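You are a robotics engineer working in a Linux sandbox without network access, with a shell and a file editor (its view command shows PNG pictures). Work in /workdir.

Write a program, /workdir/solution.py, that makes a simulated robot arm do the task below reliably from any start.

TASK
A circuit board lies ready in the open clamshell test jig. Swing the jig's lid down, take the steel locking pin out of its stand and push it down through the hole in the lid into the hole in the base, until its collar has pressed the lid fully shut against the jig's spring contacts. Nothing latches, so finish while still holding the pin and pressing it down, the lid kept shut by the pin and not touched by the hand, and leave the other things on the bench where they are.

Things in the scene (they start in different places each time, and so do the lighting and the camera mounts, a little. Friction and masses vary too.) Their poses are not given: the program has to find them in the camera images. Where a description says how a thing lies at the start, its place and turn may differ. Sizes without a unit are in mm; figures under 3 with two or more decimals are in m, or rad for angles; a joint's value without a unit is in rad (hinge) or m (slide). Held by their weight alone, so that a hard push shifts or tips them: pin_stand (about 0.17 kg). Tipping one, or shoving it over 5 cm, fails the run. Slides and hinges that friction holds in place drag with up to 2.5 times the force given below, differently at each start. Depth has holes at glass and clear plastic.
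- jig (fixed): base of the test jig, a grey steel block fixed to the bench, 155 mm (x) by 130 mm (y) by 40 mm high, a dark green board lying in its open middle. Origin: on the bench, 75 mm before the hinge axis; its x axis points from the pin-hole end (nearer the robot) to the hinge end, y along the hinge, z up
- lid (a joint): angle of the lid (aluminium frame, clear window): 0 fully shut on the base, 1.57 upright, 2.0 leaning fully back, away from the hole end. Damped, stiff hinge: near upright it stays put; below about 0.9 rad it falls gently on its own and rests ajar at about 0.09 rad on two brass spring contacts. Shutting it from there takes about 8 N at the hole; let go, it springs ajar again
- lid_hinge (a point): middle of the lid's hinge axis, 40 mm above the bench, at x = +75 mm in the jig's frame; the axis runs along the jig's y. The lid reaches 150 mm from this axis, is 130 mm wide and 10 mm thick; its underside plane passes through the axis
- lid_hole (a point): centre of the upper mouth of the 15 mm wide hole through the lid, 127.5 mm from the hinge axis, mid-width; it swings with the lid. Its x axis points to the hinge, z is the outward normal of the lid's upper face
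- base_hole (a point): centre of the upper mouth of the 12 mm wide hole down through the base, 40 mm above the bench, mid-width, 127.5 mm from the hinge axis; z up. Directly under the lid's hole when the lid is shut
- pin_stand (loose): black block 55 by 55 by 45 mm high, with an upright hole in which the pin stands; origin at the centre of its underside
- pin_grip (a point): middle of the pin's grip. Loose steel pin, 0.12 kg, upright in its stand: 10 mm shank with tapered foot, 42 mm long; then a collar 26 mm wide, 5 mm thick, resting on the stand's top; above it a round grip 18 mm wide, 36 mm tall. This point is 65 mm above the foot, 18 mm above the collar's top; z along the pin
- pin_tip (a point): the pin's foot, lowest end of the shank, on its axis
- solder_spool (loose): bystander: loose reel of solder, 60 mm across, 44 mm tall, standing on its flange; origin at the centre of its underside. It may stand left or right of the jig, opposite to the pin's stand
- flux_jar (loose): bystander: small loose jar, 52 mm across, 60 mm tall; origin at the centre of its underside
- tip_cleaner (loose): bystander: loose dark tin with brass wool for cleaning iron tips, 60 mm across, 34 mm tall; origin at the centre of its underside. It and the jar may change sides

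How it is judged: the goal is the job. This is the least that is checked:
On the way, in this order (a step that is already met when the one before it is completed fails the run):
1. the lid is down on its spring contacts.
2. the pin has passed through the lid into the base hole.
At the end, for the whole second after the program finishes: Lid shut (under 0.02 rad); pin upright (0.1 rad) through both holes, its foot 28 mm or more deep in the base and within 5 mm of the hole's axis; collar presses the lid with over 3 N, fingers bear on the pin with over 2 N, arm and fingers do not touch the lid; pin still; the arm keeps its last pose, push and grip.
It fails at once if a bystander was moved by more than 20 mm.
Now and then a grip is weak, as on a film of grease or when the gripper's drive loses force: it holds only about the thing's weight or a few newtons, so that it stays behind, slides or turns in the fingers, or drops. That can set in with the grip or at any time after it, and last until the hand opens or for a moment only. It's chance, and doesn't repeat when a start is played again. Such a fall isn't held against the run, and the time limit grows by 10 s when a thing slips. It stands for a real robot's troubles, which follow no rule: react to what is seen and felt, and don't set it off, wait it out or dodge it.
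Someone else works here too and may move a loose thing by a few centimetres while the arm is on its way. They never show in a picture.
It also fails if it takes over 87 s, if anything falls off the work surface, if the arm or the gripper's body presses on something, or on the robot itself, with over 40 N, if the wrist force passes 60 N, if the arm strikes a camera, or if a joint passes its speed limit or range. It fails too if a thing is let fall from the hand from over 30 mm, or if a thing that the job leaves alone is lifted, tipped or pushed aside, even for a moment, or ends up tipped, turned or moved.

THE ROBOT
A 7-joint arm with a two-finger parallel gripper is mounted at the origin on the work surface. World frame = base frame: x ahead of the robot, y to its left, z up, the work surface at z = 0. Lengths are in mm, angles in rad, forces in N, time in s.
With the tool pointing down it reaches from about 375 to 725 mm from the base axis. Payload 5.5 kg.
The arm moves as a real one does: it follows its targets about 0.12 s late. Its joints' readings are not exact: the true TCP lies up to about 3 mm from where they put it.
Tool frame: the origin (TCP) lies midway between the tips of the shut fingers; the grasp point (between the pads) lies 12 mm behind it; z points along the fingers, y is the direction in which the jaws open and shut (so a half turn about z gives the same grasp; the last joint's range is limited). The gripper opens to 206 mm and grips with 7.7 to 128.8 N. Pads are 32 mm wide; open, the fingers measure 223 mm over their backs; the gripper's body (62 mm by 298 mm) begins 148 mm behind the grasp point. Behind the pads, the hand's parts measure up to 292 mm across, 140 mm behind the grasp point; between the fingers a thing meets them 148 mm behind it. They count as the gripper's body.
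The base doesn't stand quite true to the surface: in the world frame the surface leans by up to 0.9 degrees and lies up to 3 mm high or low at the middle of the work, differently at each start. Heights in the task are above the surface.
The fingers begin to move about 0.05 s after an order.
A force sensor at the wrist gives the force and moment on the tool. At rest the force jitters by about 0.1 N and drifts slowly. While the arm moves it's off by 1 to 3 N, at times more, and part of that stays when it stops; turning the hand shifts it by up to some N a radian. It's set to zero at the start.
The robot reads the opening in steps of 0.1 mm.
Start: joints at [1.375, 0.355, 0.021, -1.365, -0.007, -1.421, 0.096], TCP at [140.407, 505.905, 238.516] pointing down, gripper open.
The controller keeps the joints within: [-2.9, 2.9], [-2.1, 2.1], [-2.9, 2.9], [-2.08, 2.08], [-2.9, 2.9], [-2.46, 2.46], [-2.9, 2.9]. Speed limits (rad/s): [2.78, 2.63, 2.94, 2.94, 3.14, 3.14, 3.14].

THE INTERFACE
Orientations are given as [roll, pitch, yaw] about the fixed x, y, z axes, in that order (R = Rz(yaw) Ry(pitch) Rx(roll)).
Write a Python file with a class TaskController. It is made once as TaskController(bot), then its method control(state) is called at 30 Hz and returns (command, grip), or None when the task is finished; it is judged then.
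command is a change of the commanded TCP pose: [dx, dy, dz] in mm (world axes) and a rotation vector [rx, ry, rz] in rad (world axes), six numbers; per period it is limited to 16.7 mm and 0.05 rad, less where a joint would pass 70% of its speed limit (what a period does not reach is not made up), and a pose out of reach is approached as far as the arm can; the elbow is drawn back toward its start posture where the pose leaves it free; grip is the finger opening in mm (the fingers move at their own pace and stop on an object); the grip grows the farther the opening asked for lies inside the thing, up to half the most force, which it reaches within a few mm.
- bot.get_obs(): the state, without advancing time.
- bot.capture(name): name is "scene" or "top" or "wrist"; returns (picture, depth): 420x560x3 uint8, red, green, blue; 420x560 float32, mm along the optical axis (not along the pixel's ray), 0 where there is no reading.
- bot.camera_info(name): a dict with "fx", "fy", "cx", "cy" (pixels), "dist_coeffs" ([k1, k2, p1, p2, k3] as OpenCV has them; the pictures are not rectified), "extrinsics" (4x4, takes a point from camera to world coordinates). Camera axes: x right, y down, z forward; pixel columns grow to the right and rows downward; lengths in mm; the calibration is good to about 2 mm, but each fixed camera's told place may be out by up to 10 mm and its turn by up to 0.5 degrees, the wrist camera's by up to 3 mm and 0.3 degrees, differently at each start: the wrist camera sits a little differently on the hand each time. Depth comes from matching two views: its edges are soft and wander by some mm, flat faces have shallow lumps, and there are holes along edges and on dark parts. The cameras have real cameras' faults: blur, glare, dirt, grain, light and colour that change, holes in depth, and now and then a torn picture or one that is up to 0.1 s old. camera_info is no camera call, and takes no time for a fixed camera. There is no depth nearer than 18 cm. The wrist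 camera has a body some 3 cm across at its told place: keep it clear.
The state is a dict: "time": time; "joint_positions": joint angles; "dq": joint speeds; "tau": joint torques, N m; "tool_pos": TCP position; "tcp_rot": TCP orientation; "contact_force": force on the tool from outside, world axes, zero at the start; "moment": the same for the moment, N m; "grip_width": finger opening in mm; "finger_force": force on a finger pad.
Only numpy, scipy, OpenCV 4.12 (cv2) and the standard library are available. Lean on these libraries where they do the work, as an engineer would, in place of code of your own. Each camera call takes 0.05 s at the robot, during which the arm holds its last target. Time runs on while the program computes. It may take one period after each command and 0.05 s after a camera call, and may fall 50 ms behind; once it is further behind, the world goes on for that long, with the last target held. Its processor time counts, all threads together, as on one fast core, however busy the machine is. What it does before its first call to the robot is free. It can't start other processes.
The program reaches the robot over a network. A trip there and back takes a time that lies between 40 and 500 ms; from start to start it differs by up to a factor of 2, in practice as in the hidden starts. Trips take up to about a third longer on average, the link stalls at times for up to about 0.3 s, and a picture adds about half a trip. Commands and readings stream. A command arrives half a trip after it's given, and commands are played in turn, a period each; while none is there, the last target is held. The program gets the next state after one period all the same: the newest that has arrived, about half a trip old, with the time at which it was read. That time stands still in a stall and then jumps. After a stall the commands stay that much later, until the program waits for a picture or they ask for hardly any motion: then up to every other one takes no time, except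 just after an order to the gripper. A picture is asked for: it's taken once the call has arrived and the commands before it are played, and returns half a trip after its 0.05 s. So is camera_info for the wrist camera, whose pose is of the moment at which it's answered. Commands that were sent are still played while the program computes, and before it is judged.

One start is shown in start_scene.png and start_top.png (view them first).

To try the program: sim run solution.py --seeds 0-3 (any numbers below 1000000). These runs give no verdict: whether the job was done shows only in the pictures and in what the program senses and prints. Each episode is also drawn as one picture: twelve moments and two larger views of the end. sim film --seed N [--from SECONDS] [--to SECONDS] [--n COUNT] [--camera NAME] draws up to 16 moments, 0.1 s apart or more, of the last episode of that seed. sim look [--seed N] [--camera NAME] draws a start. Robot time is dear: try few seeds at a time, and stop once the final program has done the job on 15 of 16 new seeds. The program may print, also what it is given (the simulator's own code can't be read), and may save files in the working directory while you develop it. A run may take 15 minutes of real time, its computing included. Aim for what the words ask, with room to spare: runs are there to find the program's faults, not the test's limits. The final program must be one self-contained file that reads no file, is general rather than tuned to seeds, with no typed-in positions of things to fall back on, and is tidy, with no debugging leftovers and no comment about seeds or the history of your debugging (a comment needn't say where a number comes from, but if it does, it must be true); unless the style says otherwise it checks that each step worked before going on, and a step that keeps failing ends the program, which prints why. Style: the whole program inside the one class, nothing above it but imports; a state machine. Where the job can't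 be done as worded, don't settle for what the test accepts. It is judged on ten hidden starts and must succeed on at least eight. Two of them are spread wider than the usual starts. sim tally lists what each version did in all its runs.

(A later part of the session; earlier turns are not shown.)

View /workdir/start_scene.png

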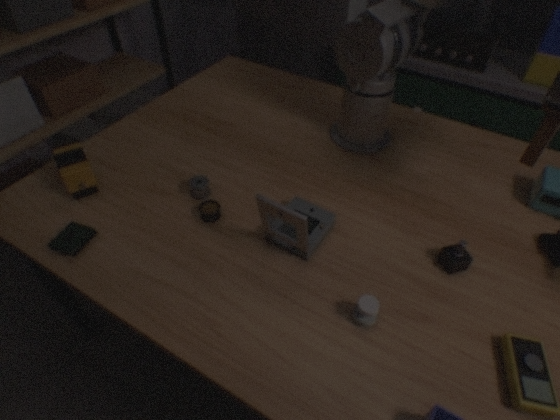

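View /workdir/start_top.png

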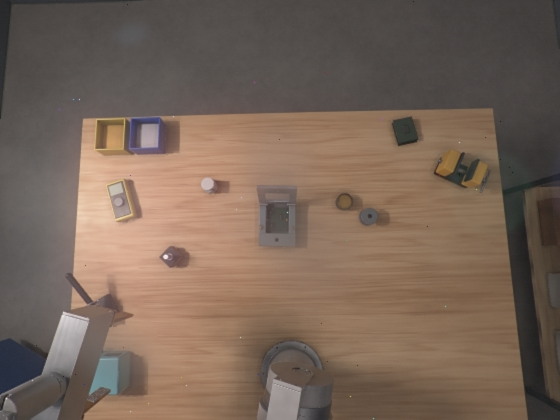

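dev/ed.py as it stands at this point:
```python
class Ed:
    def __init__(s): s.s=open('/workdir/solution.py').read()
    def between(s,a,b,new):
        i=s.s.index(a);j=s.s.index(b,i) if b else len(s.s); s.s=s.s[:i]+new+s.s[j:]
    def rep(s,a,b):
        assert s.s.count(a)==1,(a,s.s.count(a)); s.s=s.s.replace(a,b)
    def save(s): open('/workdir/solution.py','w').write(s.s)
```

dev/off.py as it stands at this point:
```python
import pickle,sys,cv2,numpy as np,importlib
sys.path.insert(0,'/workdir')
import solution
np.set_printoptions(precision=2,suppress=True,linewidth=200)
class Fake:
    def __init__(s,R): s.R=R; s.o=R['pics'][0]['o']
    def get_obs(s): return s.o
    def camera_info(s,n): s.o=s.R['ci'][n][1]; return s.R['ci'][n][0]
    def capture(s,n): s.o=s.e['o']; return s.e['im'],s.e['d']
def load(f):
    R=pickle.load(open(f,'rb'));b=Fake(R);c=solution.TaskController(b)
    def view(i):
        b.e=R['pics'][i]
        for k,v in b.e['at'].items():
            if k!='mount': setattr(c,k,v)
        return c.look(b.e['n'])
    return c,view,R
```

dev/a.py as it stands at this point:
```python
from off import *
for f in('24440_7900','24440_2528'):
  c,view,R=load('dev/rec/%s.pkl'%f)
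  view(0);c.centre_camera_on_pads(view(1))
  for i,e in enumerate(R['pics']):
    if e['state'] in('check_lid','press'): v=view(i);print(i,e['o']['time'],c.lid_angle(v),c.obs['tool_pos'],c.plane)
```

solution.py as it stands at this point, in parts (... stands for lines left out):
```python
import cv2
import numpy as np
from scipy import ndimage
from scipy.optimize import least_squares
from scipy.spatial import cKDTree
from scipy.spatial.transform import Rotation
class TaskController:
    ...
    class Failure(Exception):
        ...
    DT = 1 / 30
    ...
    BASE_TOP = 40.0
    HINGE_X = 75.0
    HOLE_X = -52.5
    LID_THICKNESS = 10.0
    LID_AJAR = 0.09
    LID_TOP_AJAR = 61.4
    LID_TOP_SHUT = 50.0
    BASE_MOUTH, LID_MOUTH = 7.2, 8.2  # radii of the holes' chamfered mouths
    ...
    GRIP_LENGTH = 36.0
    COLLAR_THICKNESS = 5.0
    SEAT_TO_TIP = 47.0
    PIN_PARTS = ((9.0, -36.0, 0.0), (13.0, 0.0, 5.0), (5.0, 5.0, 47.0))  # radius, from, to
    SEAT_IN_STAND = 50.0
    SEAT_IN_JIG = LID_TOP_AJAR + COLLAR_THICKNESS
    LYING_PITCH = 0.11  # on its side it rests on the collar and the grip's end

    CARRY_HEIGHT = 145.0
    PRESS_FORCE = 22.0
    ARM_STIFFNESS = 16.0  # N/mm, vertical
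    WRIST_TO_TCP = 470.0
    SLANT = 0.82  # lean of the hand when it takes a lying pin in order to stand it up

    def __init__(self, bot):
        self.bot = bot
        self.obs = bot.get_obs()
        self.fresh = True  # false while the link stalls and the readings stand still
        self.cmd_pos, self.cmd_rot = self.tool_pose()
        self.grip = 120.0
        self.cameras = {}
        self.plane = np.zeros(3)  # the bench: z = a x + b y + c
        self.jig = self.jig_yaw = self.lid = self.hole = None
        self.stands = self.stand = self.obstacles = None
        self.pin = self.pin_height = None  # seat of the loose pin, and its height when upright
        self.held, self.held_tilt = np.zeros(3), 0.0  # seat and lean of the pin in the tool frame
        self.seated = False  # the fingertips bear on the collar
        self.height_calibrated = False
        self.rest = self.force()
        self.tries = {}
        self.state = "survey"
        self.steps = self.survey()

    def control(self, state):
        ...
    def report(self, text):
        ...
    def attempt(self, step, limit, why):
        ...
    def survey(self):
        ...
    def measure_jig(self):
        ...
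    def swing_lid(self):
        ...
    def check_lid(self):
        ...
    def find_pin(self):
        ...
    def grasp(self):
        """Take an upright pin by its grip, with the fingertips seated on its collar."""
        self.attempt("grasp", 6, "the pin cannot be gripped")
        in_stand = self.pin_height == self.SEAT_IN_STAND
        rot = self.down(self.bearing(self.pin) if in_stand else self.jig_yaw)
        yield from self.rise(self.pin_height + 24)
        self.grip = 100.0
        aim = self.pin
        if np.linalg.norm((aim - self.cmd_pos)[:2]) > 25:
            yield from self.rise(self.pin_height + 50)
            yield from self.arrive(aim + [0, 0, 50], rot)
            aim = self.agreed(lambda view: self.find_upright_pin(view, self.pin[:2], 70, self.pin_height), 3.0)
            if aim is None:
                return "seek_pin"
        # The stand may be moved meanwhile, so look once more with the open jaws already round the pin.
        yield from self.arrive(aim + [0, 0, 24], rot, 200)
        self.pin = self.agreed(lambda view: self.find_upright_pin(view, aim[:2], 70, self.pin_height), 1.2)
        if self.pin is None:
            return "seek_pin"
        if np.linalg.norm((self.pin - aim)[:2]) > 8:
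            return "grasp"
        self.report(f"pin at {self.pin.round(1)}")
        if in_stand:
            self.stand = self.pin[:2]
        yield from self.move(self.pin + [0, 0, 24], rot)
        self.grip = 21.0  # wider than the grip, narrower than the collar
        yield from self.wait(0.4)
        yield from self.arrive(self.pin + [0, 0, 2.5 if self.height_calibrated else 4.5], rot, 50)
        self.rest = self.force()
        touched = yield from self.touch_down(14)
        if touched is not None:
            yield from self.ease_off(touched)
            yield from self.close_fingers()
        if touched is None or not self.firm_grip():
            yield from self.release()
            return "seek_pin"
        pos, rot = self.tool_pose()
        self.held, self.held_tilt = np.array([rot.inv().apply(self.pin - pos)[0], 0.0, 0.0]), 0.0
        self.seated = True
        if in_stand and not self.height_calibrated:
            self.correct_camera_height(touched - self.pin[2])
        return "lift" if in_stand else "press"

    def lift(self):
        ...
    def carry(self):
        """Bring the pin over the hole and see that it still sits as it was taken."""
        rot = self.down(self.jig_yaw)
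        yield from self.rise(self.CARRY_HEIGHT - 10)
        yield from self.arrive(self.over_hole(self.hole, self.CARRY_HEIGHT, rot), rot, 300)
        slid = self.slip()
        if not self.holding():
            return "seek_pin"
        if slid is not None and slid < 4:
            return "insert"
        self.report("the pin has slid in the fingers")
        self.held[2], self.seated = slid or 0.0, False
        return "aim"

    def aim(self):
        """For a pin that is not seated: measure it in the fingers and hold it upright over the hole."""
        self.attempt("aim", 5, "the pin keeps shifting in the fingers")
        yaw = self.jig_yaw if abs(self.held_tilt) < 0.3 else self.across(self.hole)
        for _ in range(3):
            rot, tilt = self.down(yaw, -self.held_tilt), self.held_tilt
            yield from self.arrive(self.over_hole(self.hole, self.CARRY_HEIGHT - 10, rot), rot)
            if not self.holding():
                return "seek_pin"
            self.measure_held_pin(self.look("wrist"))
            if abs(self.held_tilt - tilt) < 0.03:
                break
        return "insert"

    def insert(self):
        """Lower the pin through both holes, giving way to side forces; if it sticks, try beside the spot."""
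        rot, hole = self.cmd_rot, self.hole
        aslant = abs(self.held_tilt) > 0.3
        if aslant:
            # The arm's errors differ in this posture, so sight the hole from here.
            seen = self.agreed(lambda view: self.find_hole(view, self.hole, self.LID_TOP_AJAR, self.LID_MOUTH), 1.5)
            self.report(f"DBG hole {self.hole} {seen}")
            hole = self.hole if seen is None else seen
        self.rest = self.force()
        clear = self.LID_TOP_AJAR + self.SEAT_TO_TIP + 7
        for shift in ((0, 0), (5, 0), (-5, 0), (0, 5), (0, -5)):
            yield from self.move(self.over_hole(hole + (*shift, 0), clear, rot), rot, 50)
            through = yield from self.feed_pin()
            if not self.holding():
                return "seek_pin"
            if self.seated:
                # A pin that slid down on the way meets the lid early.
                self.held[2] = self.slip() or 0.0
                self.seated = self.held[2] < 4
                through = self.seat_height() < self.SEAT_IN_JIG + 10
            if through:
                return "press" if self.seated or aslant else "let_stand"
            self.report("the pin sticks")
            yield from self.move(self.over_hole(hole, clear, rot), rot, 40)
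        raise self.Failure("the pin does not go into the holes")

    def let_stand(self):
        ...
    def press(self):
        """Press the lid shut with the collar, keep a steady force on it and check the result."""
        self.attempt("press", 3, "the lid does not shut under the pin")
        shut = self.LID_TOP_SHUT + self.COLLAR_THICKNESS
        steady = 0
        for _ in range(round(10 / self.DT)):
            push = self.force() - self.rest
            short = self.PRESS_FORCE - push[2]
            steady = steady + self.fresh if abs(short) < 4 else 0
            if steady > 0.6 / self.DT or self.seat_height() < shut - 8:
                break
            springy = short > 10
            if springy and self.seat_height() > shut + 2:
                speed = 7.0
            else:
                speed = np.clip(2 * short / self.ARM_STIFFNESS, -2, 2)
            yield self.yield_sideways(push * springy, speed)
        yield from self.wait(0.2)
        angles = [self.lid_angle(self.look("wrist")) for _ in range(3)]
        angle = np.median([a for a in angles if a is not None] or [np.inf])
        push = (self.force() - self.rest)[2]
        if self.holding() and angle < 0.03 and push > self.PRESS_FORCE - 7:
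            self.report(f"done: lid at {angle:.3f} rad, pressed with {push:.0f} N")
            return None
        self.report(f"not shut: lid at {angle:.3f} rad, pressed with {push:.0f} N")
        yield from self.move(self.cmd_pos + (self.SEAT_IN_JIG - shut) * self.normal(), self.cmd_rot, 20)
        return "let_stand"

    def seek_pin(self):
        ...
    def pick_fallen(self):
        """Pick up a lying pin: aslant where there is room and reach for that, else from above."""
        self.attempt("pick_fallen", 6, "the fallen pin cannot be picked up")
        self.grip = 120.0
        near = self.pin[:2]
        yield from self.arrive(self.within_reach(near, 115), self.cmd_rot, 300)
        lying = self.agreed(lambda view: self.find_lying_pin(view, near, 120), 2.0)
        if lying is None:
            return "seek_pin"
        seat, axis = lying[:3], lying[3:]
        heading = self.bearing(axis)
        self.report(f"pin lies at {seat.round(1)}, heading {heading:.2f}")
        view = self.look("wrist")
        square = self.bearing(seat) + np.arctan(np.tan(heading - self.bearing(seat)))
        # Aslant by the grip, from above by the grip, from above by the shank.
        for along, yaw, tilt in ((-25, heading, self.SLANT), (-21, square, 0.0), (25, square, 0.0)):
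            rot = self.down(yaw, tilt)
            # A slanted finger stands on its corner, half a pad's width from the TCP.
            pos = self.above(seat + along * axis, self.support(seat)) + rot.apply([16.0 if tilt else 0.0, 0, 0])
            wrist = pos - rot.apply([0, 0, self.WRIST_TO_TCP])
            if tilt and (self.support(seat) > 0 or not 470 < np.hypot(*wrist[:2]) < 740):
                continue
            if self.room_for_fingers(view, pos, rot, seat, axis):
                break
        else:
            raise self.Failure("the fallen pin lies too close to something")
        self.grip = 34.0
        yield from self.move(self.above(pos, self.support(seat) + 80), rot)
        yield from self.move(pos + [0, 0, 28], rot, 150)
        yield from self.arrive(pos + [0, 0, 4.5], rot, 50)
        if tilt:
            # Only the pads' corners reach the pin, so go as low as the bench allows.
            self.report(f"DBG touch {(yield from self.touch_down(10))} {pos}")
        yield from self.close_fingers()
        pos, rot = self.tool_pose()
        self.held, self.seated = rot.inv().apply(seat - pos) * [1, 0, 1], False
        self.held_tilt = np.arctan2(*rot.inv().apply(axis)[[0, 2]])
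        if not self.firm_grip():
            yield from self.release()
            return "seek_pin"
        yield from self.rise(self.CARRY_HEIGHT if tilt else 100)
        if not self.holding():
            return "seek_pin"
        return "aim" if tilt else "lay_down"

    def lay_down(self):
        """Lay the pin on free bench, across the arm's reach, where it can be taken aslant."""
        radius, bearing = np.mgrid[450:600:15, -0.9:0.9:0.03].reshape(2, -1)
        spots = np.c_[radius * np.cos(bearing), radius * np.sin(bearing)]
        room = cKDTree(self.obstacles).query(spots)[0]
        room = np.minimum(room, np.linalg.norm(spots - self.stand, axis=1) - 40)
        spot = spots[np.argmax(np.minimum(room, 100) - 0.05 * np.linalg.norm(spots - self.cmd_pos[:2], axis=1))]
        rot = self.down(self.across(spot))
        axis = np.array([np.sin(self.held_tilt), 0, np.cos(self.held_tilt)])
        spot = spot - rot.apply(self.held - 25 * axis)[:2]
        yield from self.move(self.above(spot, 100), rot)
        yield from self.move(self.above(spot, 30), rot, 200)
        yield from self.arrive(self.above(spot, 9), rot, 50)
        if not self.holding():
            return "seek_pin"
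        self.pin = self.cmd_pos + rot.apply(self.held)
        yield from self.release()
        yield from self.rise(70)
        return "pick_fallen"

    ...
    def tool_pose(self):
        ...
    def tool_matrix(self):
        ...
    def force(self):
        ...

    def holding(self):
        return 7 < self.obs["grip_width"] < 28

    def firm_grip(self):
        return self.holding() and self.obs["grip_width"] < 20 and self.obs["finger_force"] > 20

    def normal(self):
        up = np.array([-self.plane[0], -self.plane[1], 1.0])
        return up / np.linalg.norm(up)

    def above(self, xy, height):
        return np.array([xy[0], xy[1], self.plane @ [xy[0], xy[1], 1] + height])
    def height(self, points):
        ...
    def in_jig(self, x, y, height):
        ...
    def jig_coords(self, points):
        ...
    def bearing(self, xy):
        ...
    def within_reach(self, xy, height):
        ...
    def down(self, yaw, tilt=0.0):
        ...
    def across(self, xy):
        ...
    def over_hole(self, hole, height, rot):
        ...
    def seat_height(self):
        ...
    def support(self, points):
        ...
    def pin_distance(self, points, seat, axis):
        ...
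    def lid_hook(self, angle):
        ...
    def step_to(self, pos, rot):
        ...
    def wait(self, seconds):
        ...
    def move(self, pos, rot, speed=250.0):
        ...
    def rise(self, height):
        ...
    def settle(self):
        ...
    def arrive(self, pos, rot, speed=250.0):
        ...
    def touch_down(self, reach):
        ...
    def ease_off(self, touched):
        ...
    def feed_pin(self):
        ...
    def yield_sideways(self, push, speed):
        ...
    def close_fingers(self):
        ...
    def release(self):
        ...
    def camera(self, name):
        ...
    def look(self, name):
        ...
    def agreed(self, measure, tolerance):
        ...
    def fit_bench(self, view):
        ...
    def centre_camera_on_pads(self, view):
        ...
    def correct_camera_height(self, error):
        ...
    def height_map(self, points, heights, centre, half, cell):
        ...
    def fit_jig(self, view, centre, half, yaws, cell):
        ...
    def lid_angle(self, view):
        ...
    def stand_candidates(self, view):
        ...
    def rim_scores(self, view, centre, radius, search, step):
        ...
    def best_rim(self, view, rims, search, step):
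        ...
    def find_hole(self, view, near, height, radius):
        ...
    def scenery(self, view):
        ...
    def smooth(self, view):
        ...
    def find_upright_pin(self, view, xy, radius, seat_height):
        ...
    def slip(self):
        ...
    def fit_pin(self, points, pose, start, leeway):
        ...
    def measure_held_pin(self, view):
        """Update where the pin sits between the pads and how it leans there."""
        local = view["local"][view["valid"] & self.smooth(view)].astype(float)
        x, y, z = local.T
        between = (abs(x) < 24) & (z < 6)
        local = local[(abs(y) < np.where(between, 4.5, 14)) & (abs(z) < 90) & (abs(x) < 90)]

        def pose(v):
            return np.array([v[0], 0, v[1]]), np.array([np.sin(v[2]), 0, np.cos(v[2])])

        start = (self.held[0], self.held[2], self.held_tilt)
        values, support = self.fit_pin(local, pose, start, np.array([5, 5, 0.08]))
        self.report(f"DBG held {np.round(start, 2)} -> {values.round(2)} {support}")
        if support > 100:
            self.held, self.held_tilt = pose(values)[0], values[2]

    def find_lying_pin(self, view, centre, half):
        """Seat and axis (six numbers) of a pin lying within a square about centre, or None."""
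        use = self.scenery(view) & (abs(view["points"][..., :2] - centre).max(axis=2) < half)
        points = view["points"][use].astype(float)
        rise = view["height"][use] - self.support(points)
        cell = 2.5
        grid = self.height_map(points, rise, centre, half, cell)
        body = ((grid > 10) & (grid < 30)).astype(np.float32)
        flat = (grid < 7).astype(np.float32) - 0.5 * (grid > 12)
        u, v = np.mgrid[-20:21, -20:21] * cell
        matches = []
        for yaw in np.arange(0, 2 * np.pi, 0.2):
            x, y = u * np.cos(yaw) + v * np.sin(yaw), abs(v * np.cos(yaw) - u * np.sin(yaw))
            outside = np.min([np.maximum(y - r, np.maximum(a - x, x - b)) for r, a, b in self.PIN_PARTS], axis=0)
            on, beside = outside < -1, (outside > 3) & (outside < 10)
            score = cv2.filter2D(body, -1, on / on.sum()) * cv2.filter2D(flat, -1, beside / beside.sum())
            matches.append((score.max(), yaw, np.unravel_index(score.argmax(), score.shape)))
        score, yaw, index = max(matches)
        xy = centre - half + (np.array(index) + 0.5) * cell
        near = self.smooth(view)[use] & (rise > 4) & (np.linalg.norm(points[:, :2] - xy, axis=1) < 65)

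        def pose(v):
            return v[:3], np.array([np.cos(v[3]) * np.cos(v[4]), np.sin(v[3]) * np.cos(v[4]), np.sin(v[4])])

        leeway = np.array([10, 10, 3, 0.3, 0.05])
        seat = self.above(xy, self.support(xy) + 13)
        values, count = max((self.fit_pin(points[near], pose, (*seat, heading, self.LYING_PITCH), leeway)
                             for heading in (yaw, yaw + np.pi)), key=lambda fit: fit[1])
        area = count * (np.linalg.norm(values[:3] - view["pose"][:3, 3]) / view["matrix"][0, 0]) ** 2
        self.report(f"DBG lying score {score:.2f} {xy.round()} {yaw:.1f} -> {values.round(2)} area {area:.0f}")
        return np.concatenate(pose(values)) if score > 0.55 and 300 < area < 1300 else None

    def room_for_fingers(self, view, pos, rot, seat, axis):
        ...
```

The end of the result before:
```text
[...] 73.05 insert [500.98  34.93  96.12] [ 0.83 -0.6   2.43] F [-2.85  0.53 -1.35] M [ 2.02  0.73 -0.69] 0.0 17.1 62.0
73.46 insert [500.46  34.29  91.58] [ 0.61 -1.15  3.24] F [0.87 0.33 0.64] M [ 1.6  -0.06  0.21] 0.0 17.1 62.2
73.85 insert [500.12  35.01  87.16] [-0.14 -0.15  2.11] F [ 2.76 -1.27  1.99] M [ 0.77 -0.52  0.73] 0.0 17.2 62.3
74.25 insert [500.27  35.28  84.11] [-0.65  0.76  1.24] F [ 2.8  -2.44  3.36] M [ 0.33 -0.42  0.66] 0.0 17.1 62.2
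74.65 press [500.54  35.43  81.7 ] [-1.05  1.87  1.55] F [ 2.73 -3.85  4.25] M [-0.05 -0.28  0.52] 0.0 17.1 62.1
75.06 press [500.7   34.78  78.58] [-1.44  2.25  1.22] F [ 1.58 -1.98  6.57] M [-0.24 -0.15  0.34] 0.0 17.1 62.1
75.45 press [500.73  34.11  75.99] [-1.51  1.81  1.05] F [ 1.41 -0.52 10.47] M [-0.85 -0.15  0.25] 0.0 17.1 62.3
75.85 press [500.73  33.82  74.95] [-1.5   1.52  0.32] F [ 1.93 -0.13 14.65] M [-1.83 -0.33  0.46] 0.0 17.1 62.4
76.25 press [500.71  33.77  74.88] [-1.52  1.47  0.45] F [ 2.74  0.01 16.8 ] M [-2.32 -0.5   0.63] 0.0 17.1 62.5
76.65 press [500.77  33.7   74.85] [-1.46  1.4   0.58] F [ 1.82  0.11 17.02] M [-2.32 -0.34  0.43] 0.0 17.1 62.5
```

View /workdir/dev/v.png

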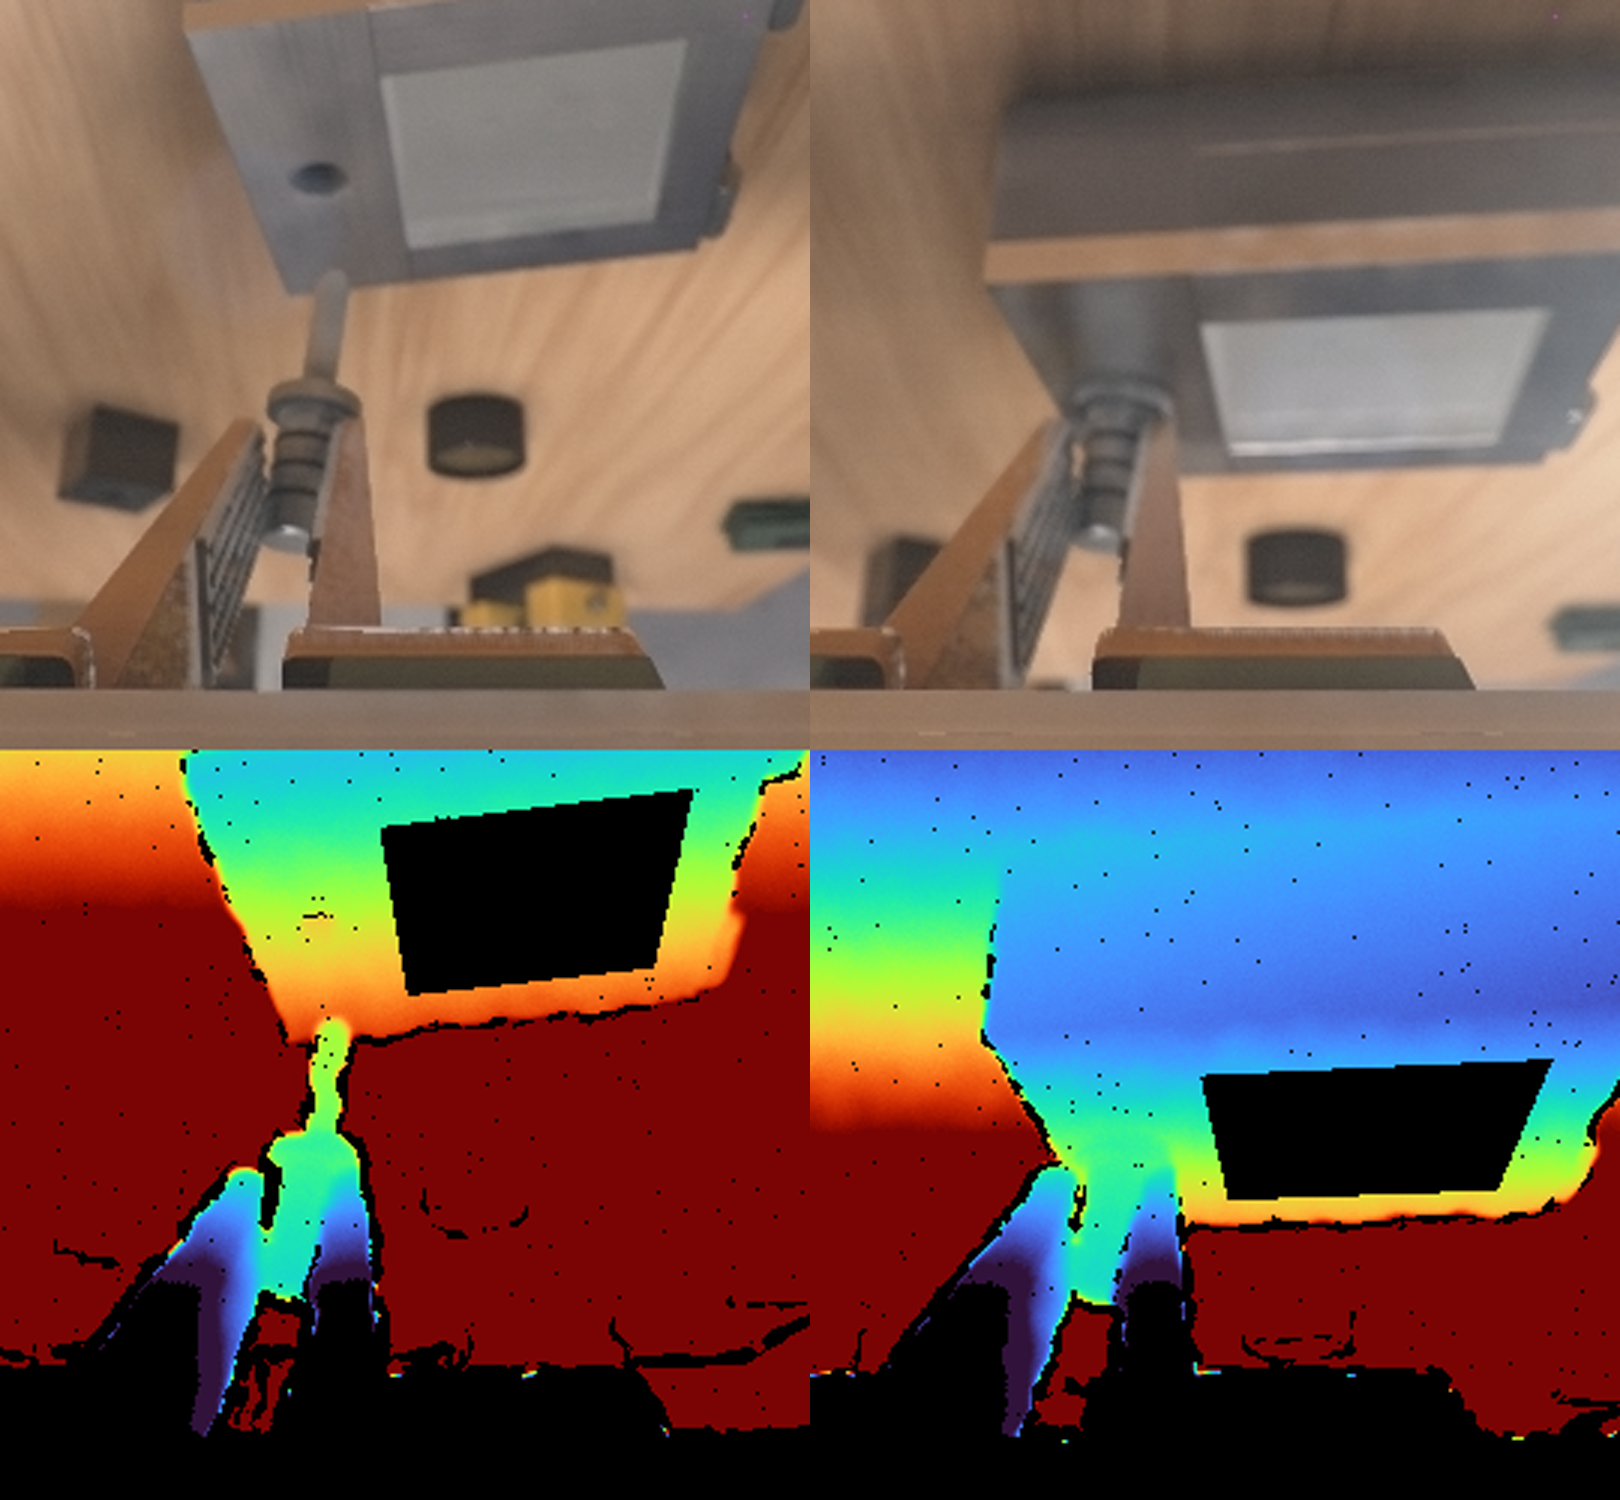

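```bash
cd /workdir; python3 - <<'E'
import sys;sys.path.insert(0,'dev')
from ed import Ed
e=Ed()
e.rep('PRESS_FORCE = 22.0','PRESS_FORCE = 21.0')
e.rep('''self.held, self.held_tilt = np.zeros(3), 0.0  # seat and lean of the pin in the tool frame''','''self.held = self.held_axis = None  # seat and direction of the held pin, in the tool frame''')
e.rep('''        self.held, self.held_tilt = np.array([rot.inv().apply(self.pin - pos)[0], 0.0, 0.0]), 0.0
''','''        self.held, self.held_axis = rot.inv().apply(self.pin - pos) * [1, 0, 0], np.array([0.0, 0.0, 1.0])
''')
e.between('''        yaw = self.jig_yaw if abs(self.held_tilt)''','''        return "insert"

    def insert''','''        yaw = self.across(self.hole) if self.held_aslant() else self.jig_yaw
        for _ in range(3):
            axis = self.held_axis
            rot = self.down(yaw) * Rotation.align_vectors([[0, 0, 1]], [axis])[0]
            yield from self.arrive(self.over_hole(self.hole, self.CARRY_HEIGHT - 10, rot), rot)
            if not self.holding():
                return "seek_pin"
            self.measure_held_pin(self.look("wrist"))
            if np.linalg.norm(self.held_axis - axis) < 0.03:
                break
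''')
e.rep('''        aslant = abs(self.held_tilt) > 0.3
        if aslant:''','''        if self.held_aslant():''')
e.rep('self.seated or aslant else','self.seated or self.held_aslant() else')
e.rep('''    def normal(self):''','''    def held_aslant(self):
        return abs(self.held_axis[0]) > 0.3

    def normal(self):''')
e.rep('''        self.held, self.seated = rot.inv().apply(seat - pos) * [1, 0, 1], False
        self.held_tilt = np.arctan2(*rot.inv().apply(axis)[[0, 2]])
''','''        self.held, self.held_axis = rot.inv().apply([seat - pos, axis]) * [1, 0, 1]
        self.seated = False
''')
e.rep('''        axis = np.array([np.sin(self.held_tilt), 0, np.cos(self.held_tilt)])
        spot = spot - rot.apply(self.held - 25 * axis)[:2]''','''        spot = spot - rot.apply(self.held - 25 * self.held_axis)[:2]''')
e.between('''        local = local[(abs(y) < np.where''','''    def find_lying_pin''','''        local = local[(abs(y) < np.where(between, 4.5, 20)) & (abs(z) < 90) & (abs(x) < 90)]

        def pose(v):
            return v[:3], np.array([np.sin(v[3]) * np.cos(v[4]), np.sin(v[4]), np.cos(v[3]) * np.cos(v[4])])

        start = (*self.held, np.arctan2(*self.held_axis[[0, 2]]), np.arcsin(self.held_axis[1]))
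        values, count = self.fit_pin(local, pose, start, np.array([5, 2, 5, 0.08, 0.08]))
        self.report(f"DBG held {np.round(start, 2)} -> {values.round(2)} {count}")
        if count > 100:
            self.held, self.held_axis = pose(values)

''')
e.rep('''        square = self.bearing(seat) + np.arctan(np.tan(heading - self.bearing(seat)))
''','''        turn = (heading - self.bearing(seat) + np.pi) % (2 * np.pi) - np.pi
        beyond_joint = abs(turn) > 2.2
        yaw = self.bearing(seat) + turn - beyond_joint * np.sign(turn) * np.pi
''')
e.rep('''for along, yaw, tilt in ((-25, heading, self.SLANT), (-21, square, 0.0), (25, square, 0.0)):''','''for along, tilt in ((-25, self.SLANT), (-21, 0.0), (25, 0.0)):''')
e.rep('if tilt and (self.support(seat) > 0 or','if tilt and (beyond_joint or self.support(seat) > 0 or')
e.rep('''        yield from self.move(self.above(pos, self.support(seat) + 80), rot)
''','''        yield from self.move(self.above(pos, 115), self.down(yaw))
        yield from self.move(self.above(pos, self.support(seat) + 70), rot)
''')
e.rep('''steady = steady + self.fresh if abs(short) < 4 else 0''','''steady = steady + self.fresh if short < 3 else 0''')
e.rep('''                speed = np.clip(2 * short / self.ARM_STIFFNESS, -2, 2)''','''                # Never draw back: with sticking joints that raises the force before it lowers it.
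                speed = np.clip(2 * short / self.ARM_STIFFNESS, 0, 2)''')
e.rep('push > self.PRESS_FORCE - 7','push > self.PRESS_FORCE - 6')
e.rep('300 < area < 1300','area > 300')
e.save()
E
cat > dev/a.py <<'E'
from off import *
for f in('24576_7235','24440_2528','24542_7900'):
  c,view,R=load('dev/rec/%s.pkl'%f)
  view(0);c.centre_camera_on_pads(view(1))
  for i,e in enumerate(R['pics']):
    if e['state'] in('aim',):
        v=view(i);t=0.85*(f!='24542_7900');c.held_axis=np.array([np.sin(t),0,np.cos(t)]);c.measure_held_pin(v);c.measure_held_pin(v)
E
python3 dev/a.py
t(){ (cat solution.py dev/wrap.py dev/drop.py; echo "STATE,FRAC,TICKS,WIDTH=$2") > dev/run$1.py; sim run dev/run$1.py --seeds $1; }
t 11 "'carry',0.05,10,26"; t 12 "'carry',0.95,10,26"
```

```text
 60.9 s  DBG held [10.83  0.    8.56  0.85  0.  ] -> [11.17  2.72  6.24  0.86  0.1 ] 615
 60.9 s  DBG held [11.17  2.72  6.24  0.86  0.1 ] -> [11.16  2.77  6.23  0.86  0.1 ] 614
 62.4 s  DBG held [12.59  0.    8.55  0.85  0.  ] -> [14.79  2.91  9.14  0.86  0.1 ] 625
 62.4 s  DBG held [14.79  2.91  9.14  0.86  0.1 ] -> [14.79  2.98  9.15  0.86  0.11] 625
 51.1 s  DBG held [ 9.63  0.   10.33  0.85  0.  ] -> [11.21  0.26  7.31  0.86  0.01] 603
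 51.1 s  DBG held [11.21  0.26  7.31  0.86  0.01] -> [11.22  0.29  7.3   0.86  0.01] 603
 29.0 s  DBG held [-0.05  0.    6.52  0.    0.  ] -> [ 0.19 -0.02  5.41  0.02  0.02] 268
 29.0 s  DBG held [ 0.19 -0.02  5.41  0.02  0.02] -> [0.23 0.03 5.41 0.02 0.02] 268
seed 11: ran (67.4 s, 1.07 s of it while the program computed)
  peaks (forces smoothed over 0.04 s; joint_speed as a share of its limit): {'wrist_N': 19.16, 'joint_speed': 0.56}
  printed:
    REC /workdir/dev/rec/24719_9618.pkl
      0.1 s  measure_jig
      3.7 s  jig at [597. -19.], turned -0.30, lid at 1.67
      6.3 s  base hole at [551.1  -4.5  38.1]
      6.3 s  swing_lid
     12.8 s  check_lid
     14.2 s  lid rests at 0.074
     14.2 s  find_pin
     16.8 s  grasp
     18.3 s  pin at [514.8 198.1  46.8]
     22.8 s  lift
     23.9 s  carry
    TEST DROP 24.8417
     26.4 s  seek_pin
     27.6 s  DBG lying score 0.87 [584. 106.] 2.2 -> [5.8509e+02 1.0439e+02 9.1700e+00 2.1500e+00 9.0000e-02] area 767
     27.6 s  pick_fallen
     29.8 s  DBG lying score 0.92 [584. 106.] 2.2 -> [5.8509e+02 1.0369e+02 9.2600e+00 2.1300e+00 9.0000e-02] area 827
     30.0 s  DBG lying score 0.92 [586. 103.] 2.2 -> [5.8618e+02 1.0327e+02 9.5500e+00 2.1200e+00 8.0000e-02] area 836
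     30.0 s  pin lies at [585.6 103.5   9.4], heading 2.13
     37.1 s  lay_down
     41.7 s  pick_fallen
     43.6 s  DBG lying score 0.93 [447. 352.] 2.2 -> [4.4565e+02 3.5379e+02 7.4200e+00 2.2000e+00 9.0000e-02] area 882
     43.8 s  DBG lying score 0.98 [447. 350.] 2.2 -> [4.4634e+02 3.5341e+02 7.3600e+00 2.2000e+00 9.0000e-02] area 878
     43.8 s  pin lies at [446.  353.6   7.4], heading 2.20
     49.1 s  DBG touch 5.884559116715661 [454.08067623 342.37805794   6.94220968]
     50.4 s  aim
     54.5 s  DBG held [10.22 -0.    8.26  0.85 -0.  ] -> [11.31 -0.75 11.43  0.86 -0.02] 700
     54.5 s  insert
     54.8 s  DBG hole [551.13483432  -4.47518915  37.44417727] [556.90983432  -1.83518915  61.48773214]
     59.2 s  press
     66.0 s  done: lid at 0.015 rad, pressed with 20 N
seed 11 drawn, picture: /workdir/pics/film_14_11.png
1 run
seed 12: ran (40.33 s, 0.28 s of it while the program computed)
  peaks (forces smoothed over 0.04 s; joint_speed as a share of its limit): {'wrist_N': 35.17, 'joint_speed': 0.4}
  printed:
    REC /workdir/dev/rec/24767_9662.pkl
      0.1 s  measure_jig
      3.6 s  jig at [581. -11.], turned -0.18, lid at 1.72
      5.9 s  base hole at [533.9  -1.3  43.8]
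      5.9 s  swing_lid
     12.6 s  check_lid
     14.1 s  lid rests at 0.076
     14.1 s  find_pin
     17.2 s  grasp
     18.7 s  pin at [ 450.  -241.3   54.9]
     23.1 s  lift
     24.3 s  carry
    TEST DROP 26.1833
     27.1 s  seek_pin
     28.4 s  grasp
     32.5 s  pin at [537.3  -1.2  63.7]
     36.3 s  press
     38.9 s  done: lid at 0.000 rad, pressed with 27 N
seed 12 drawn, picture: /workdir/pics/film_15_12.png
1 run
```

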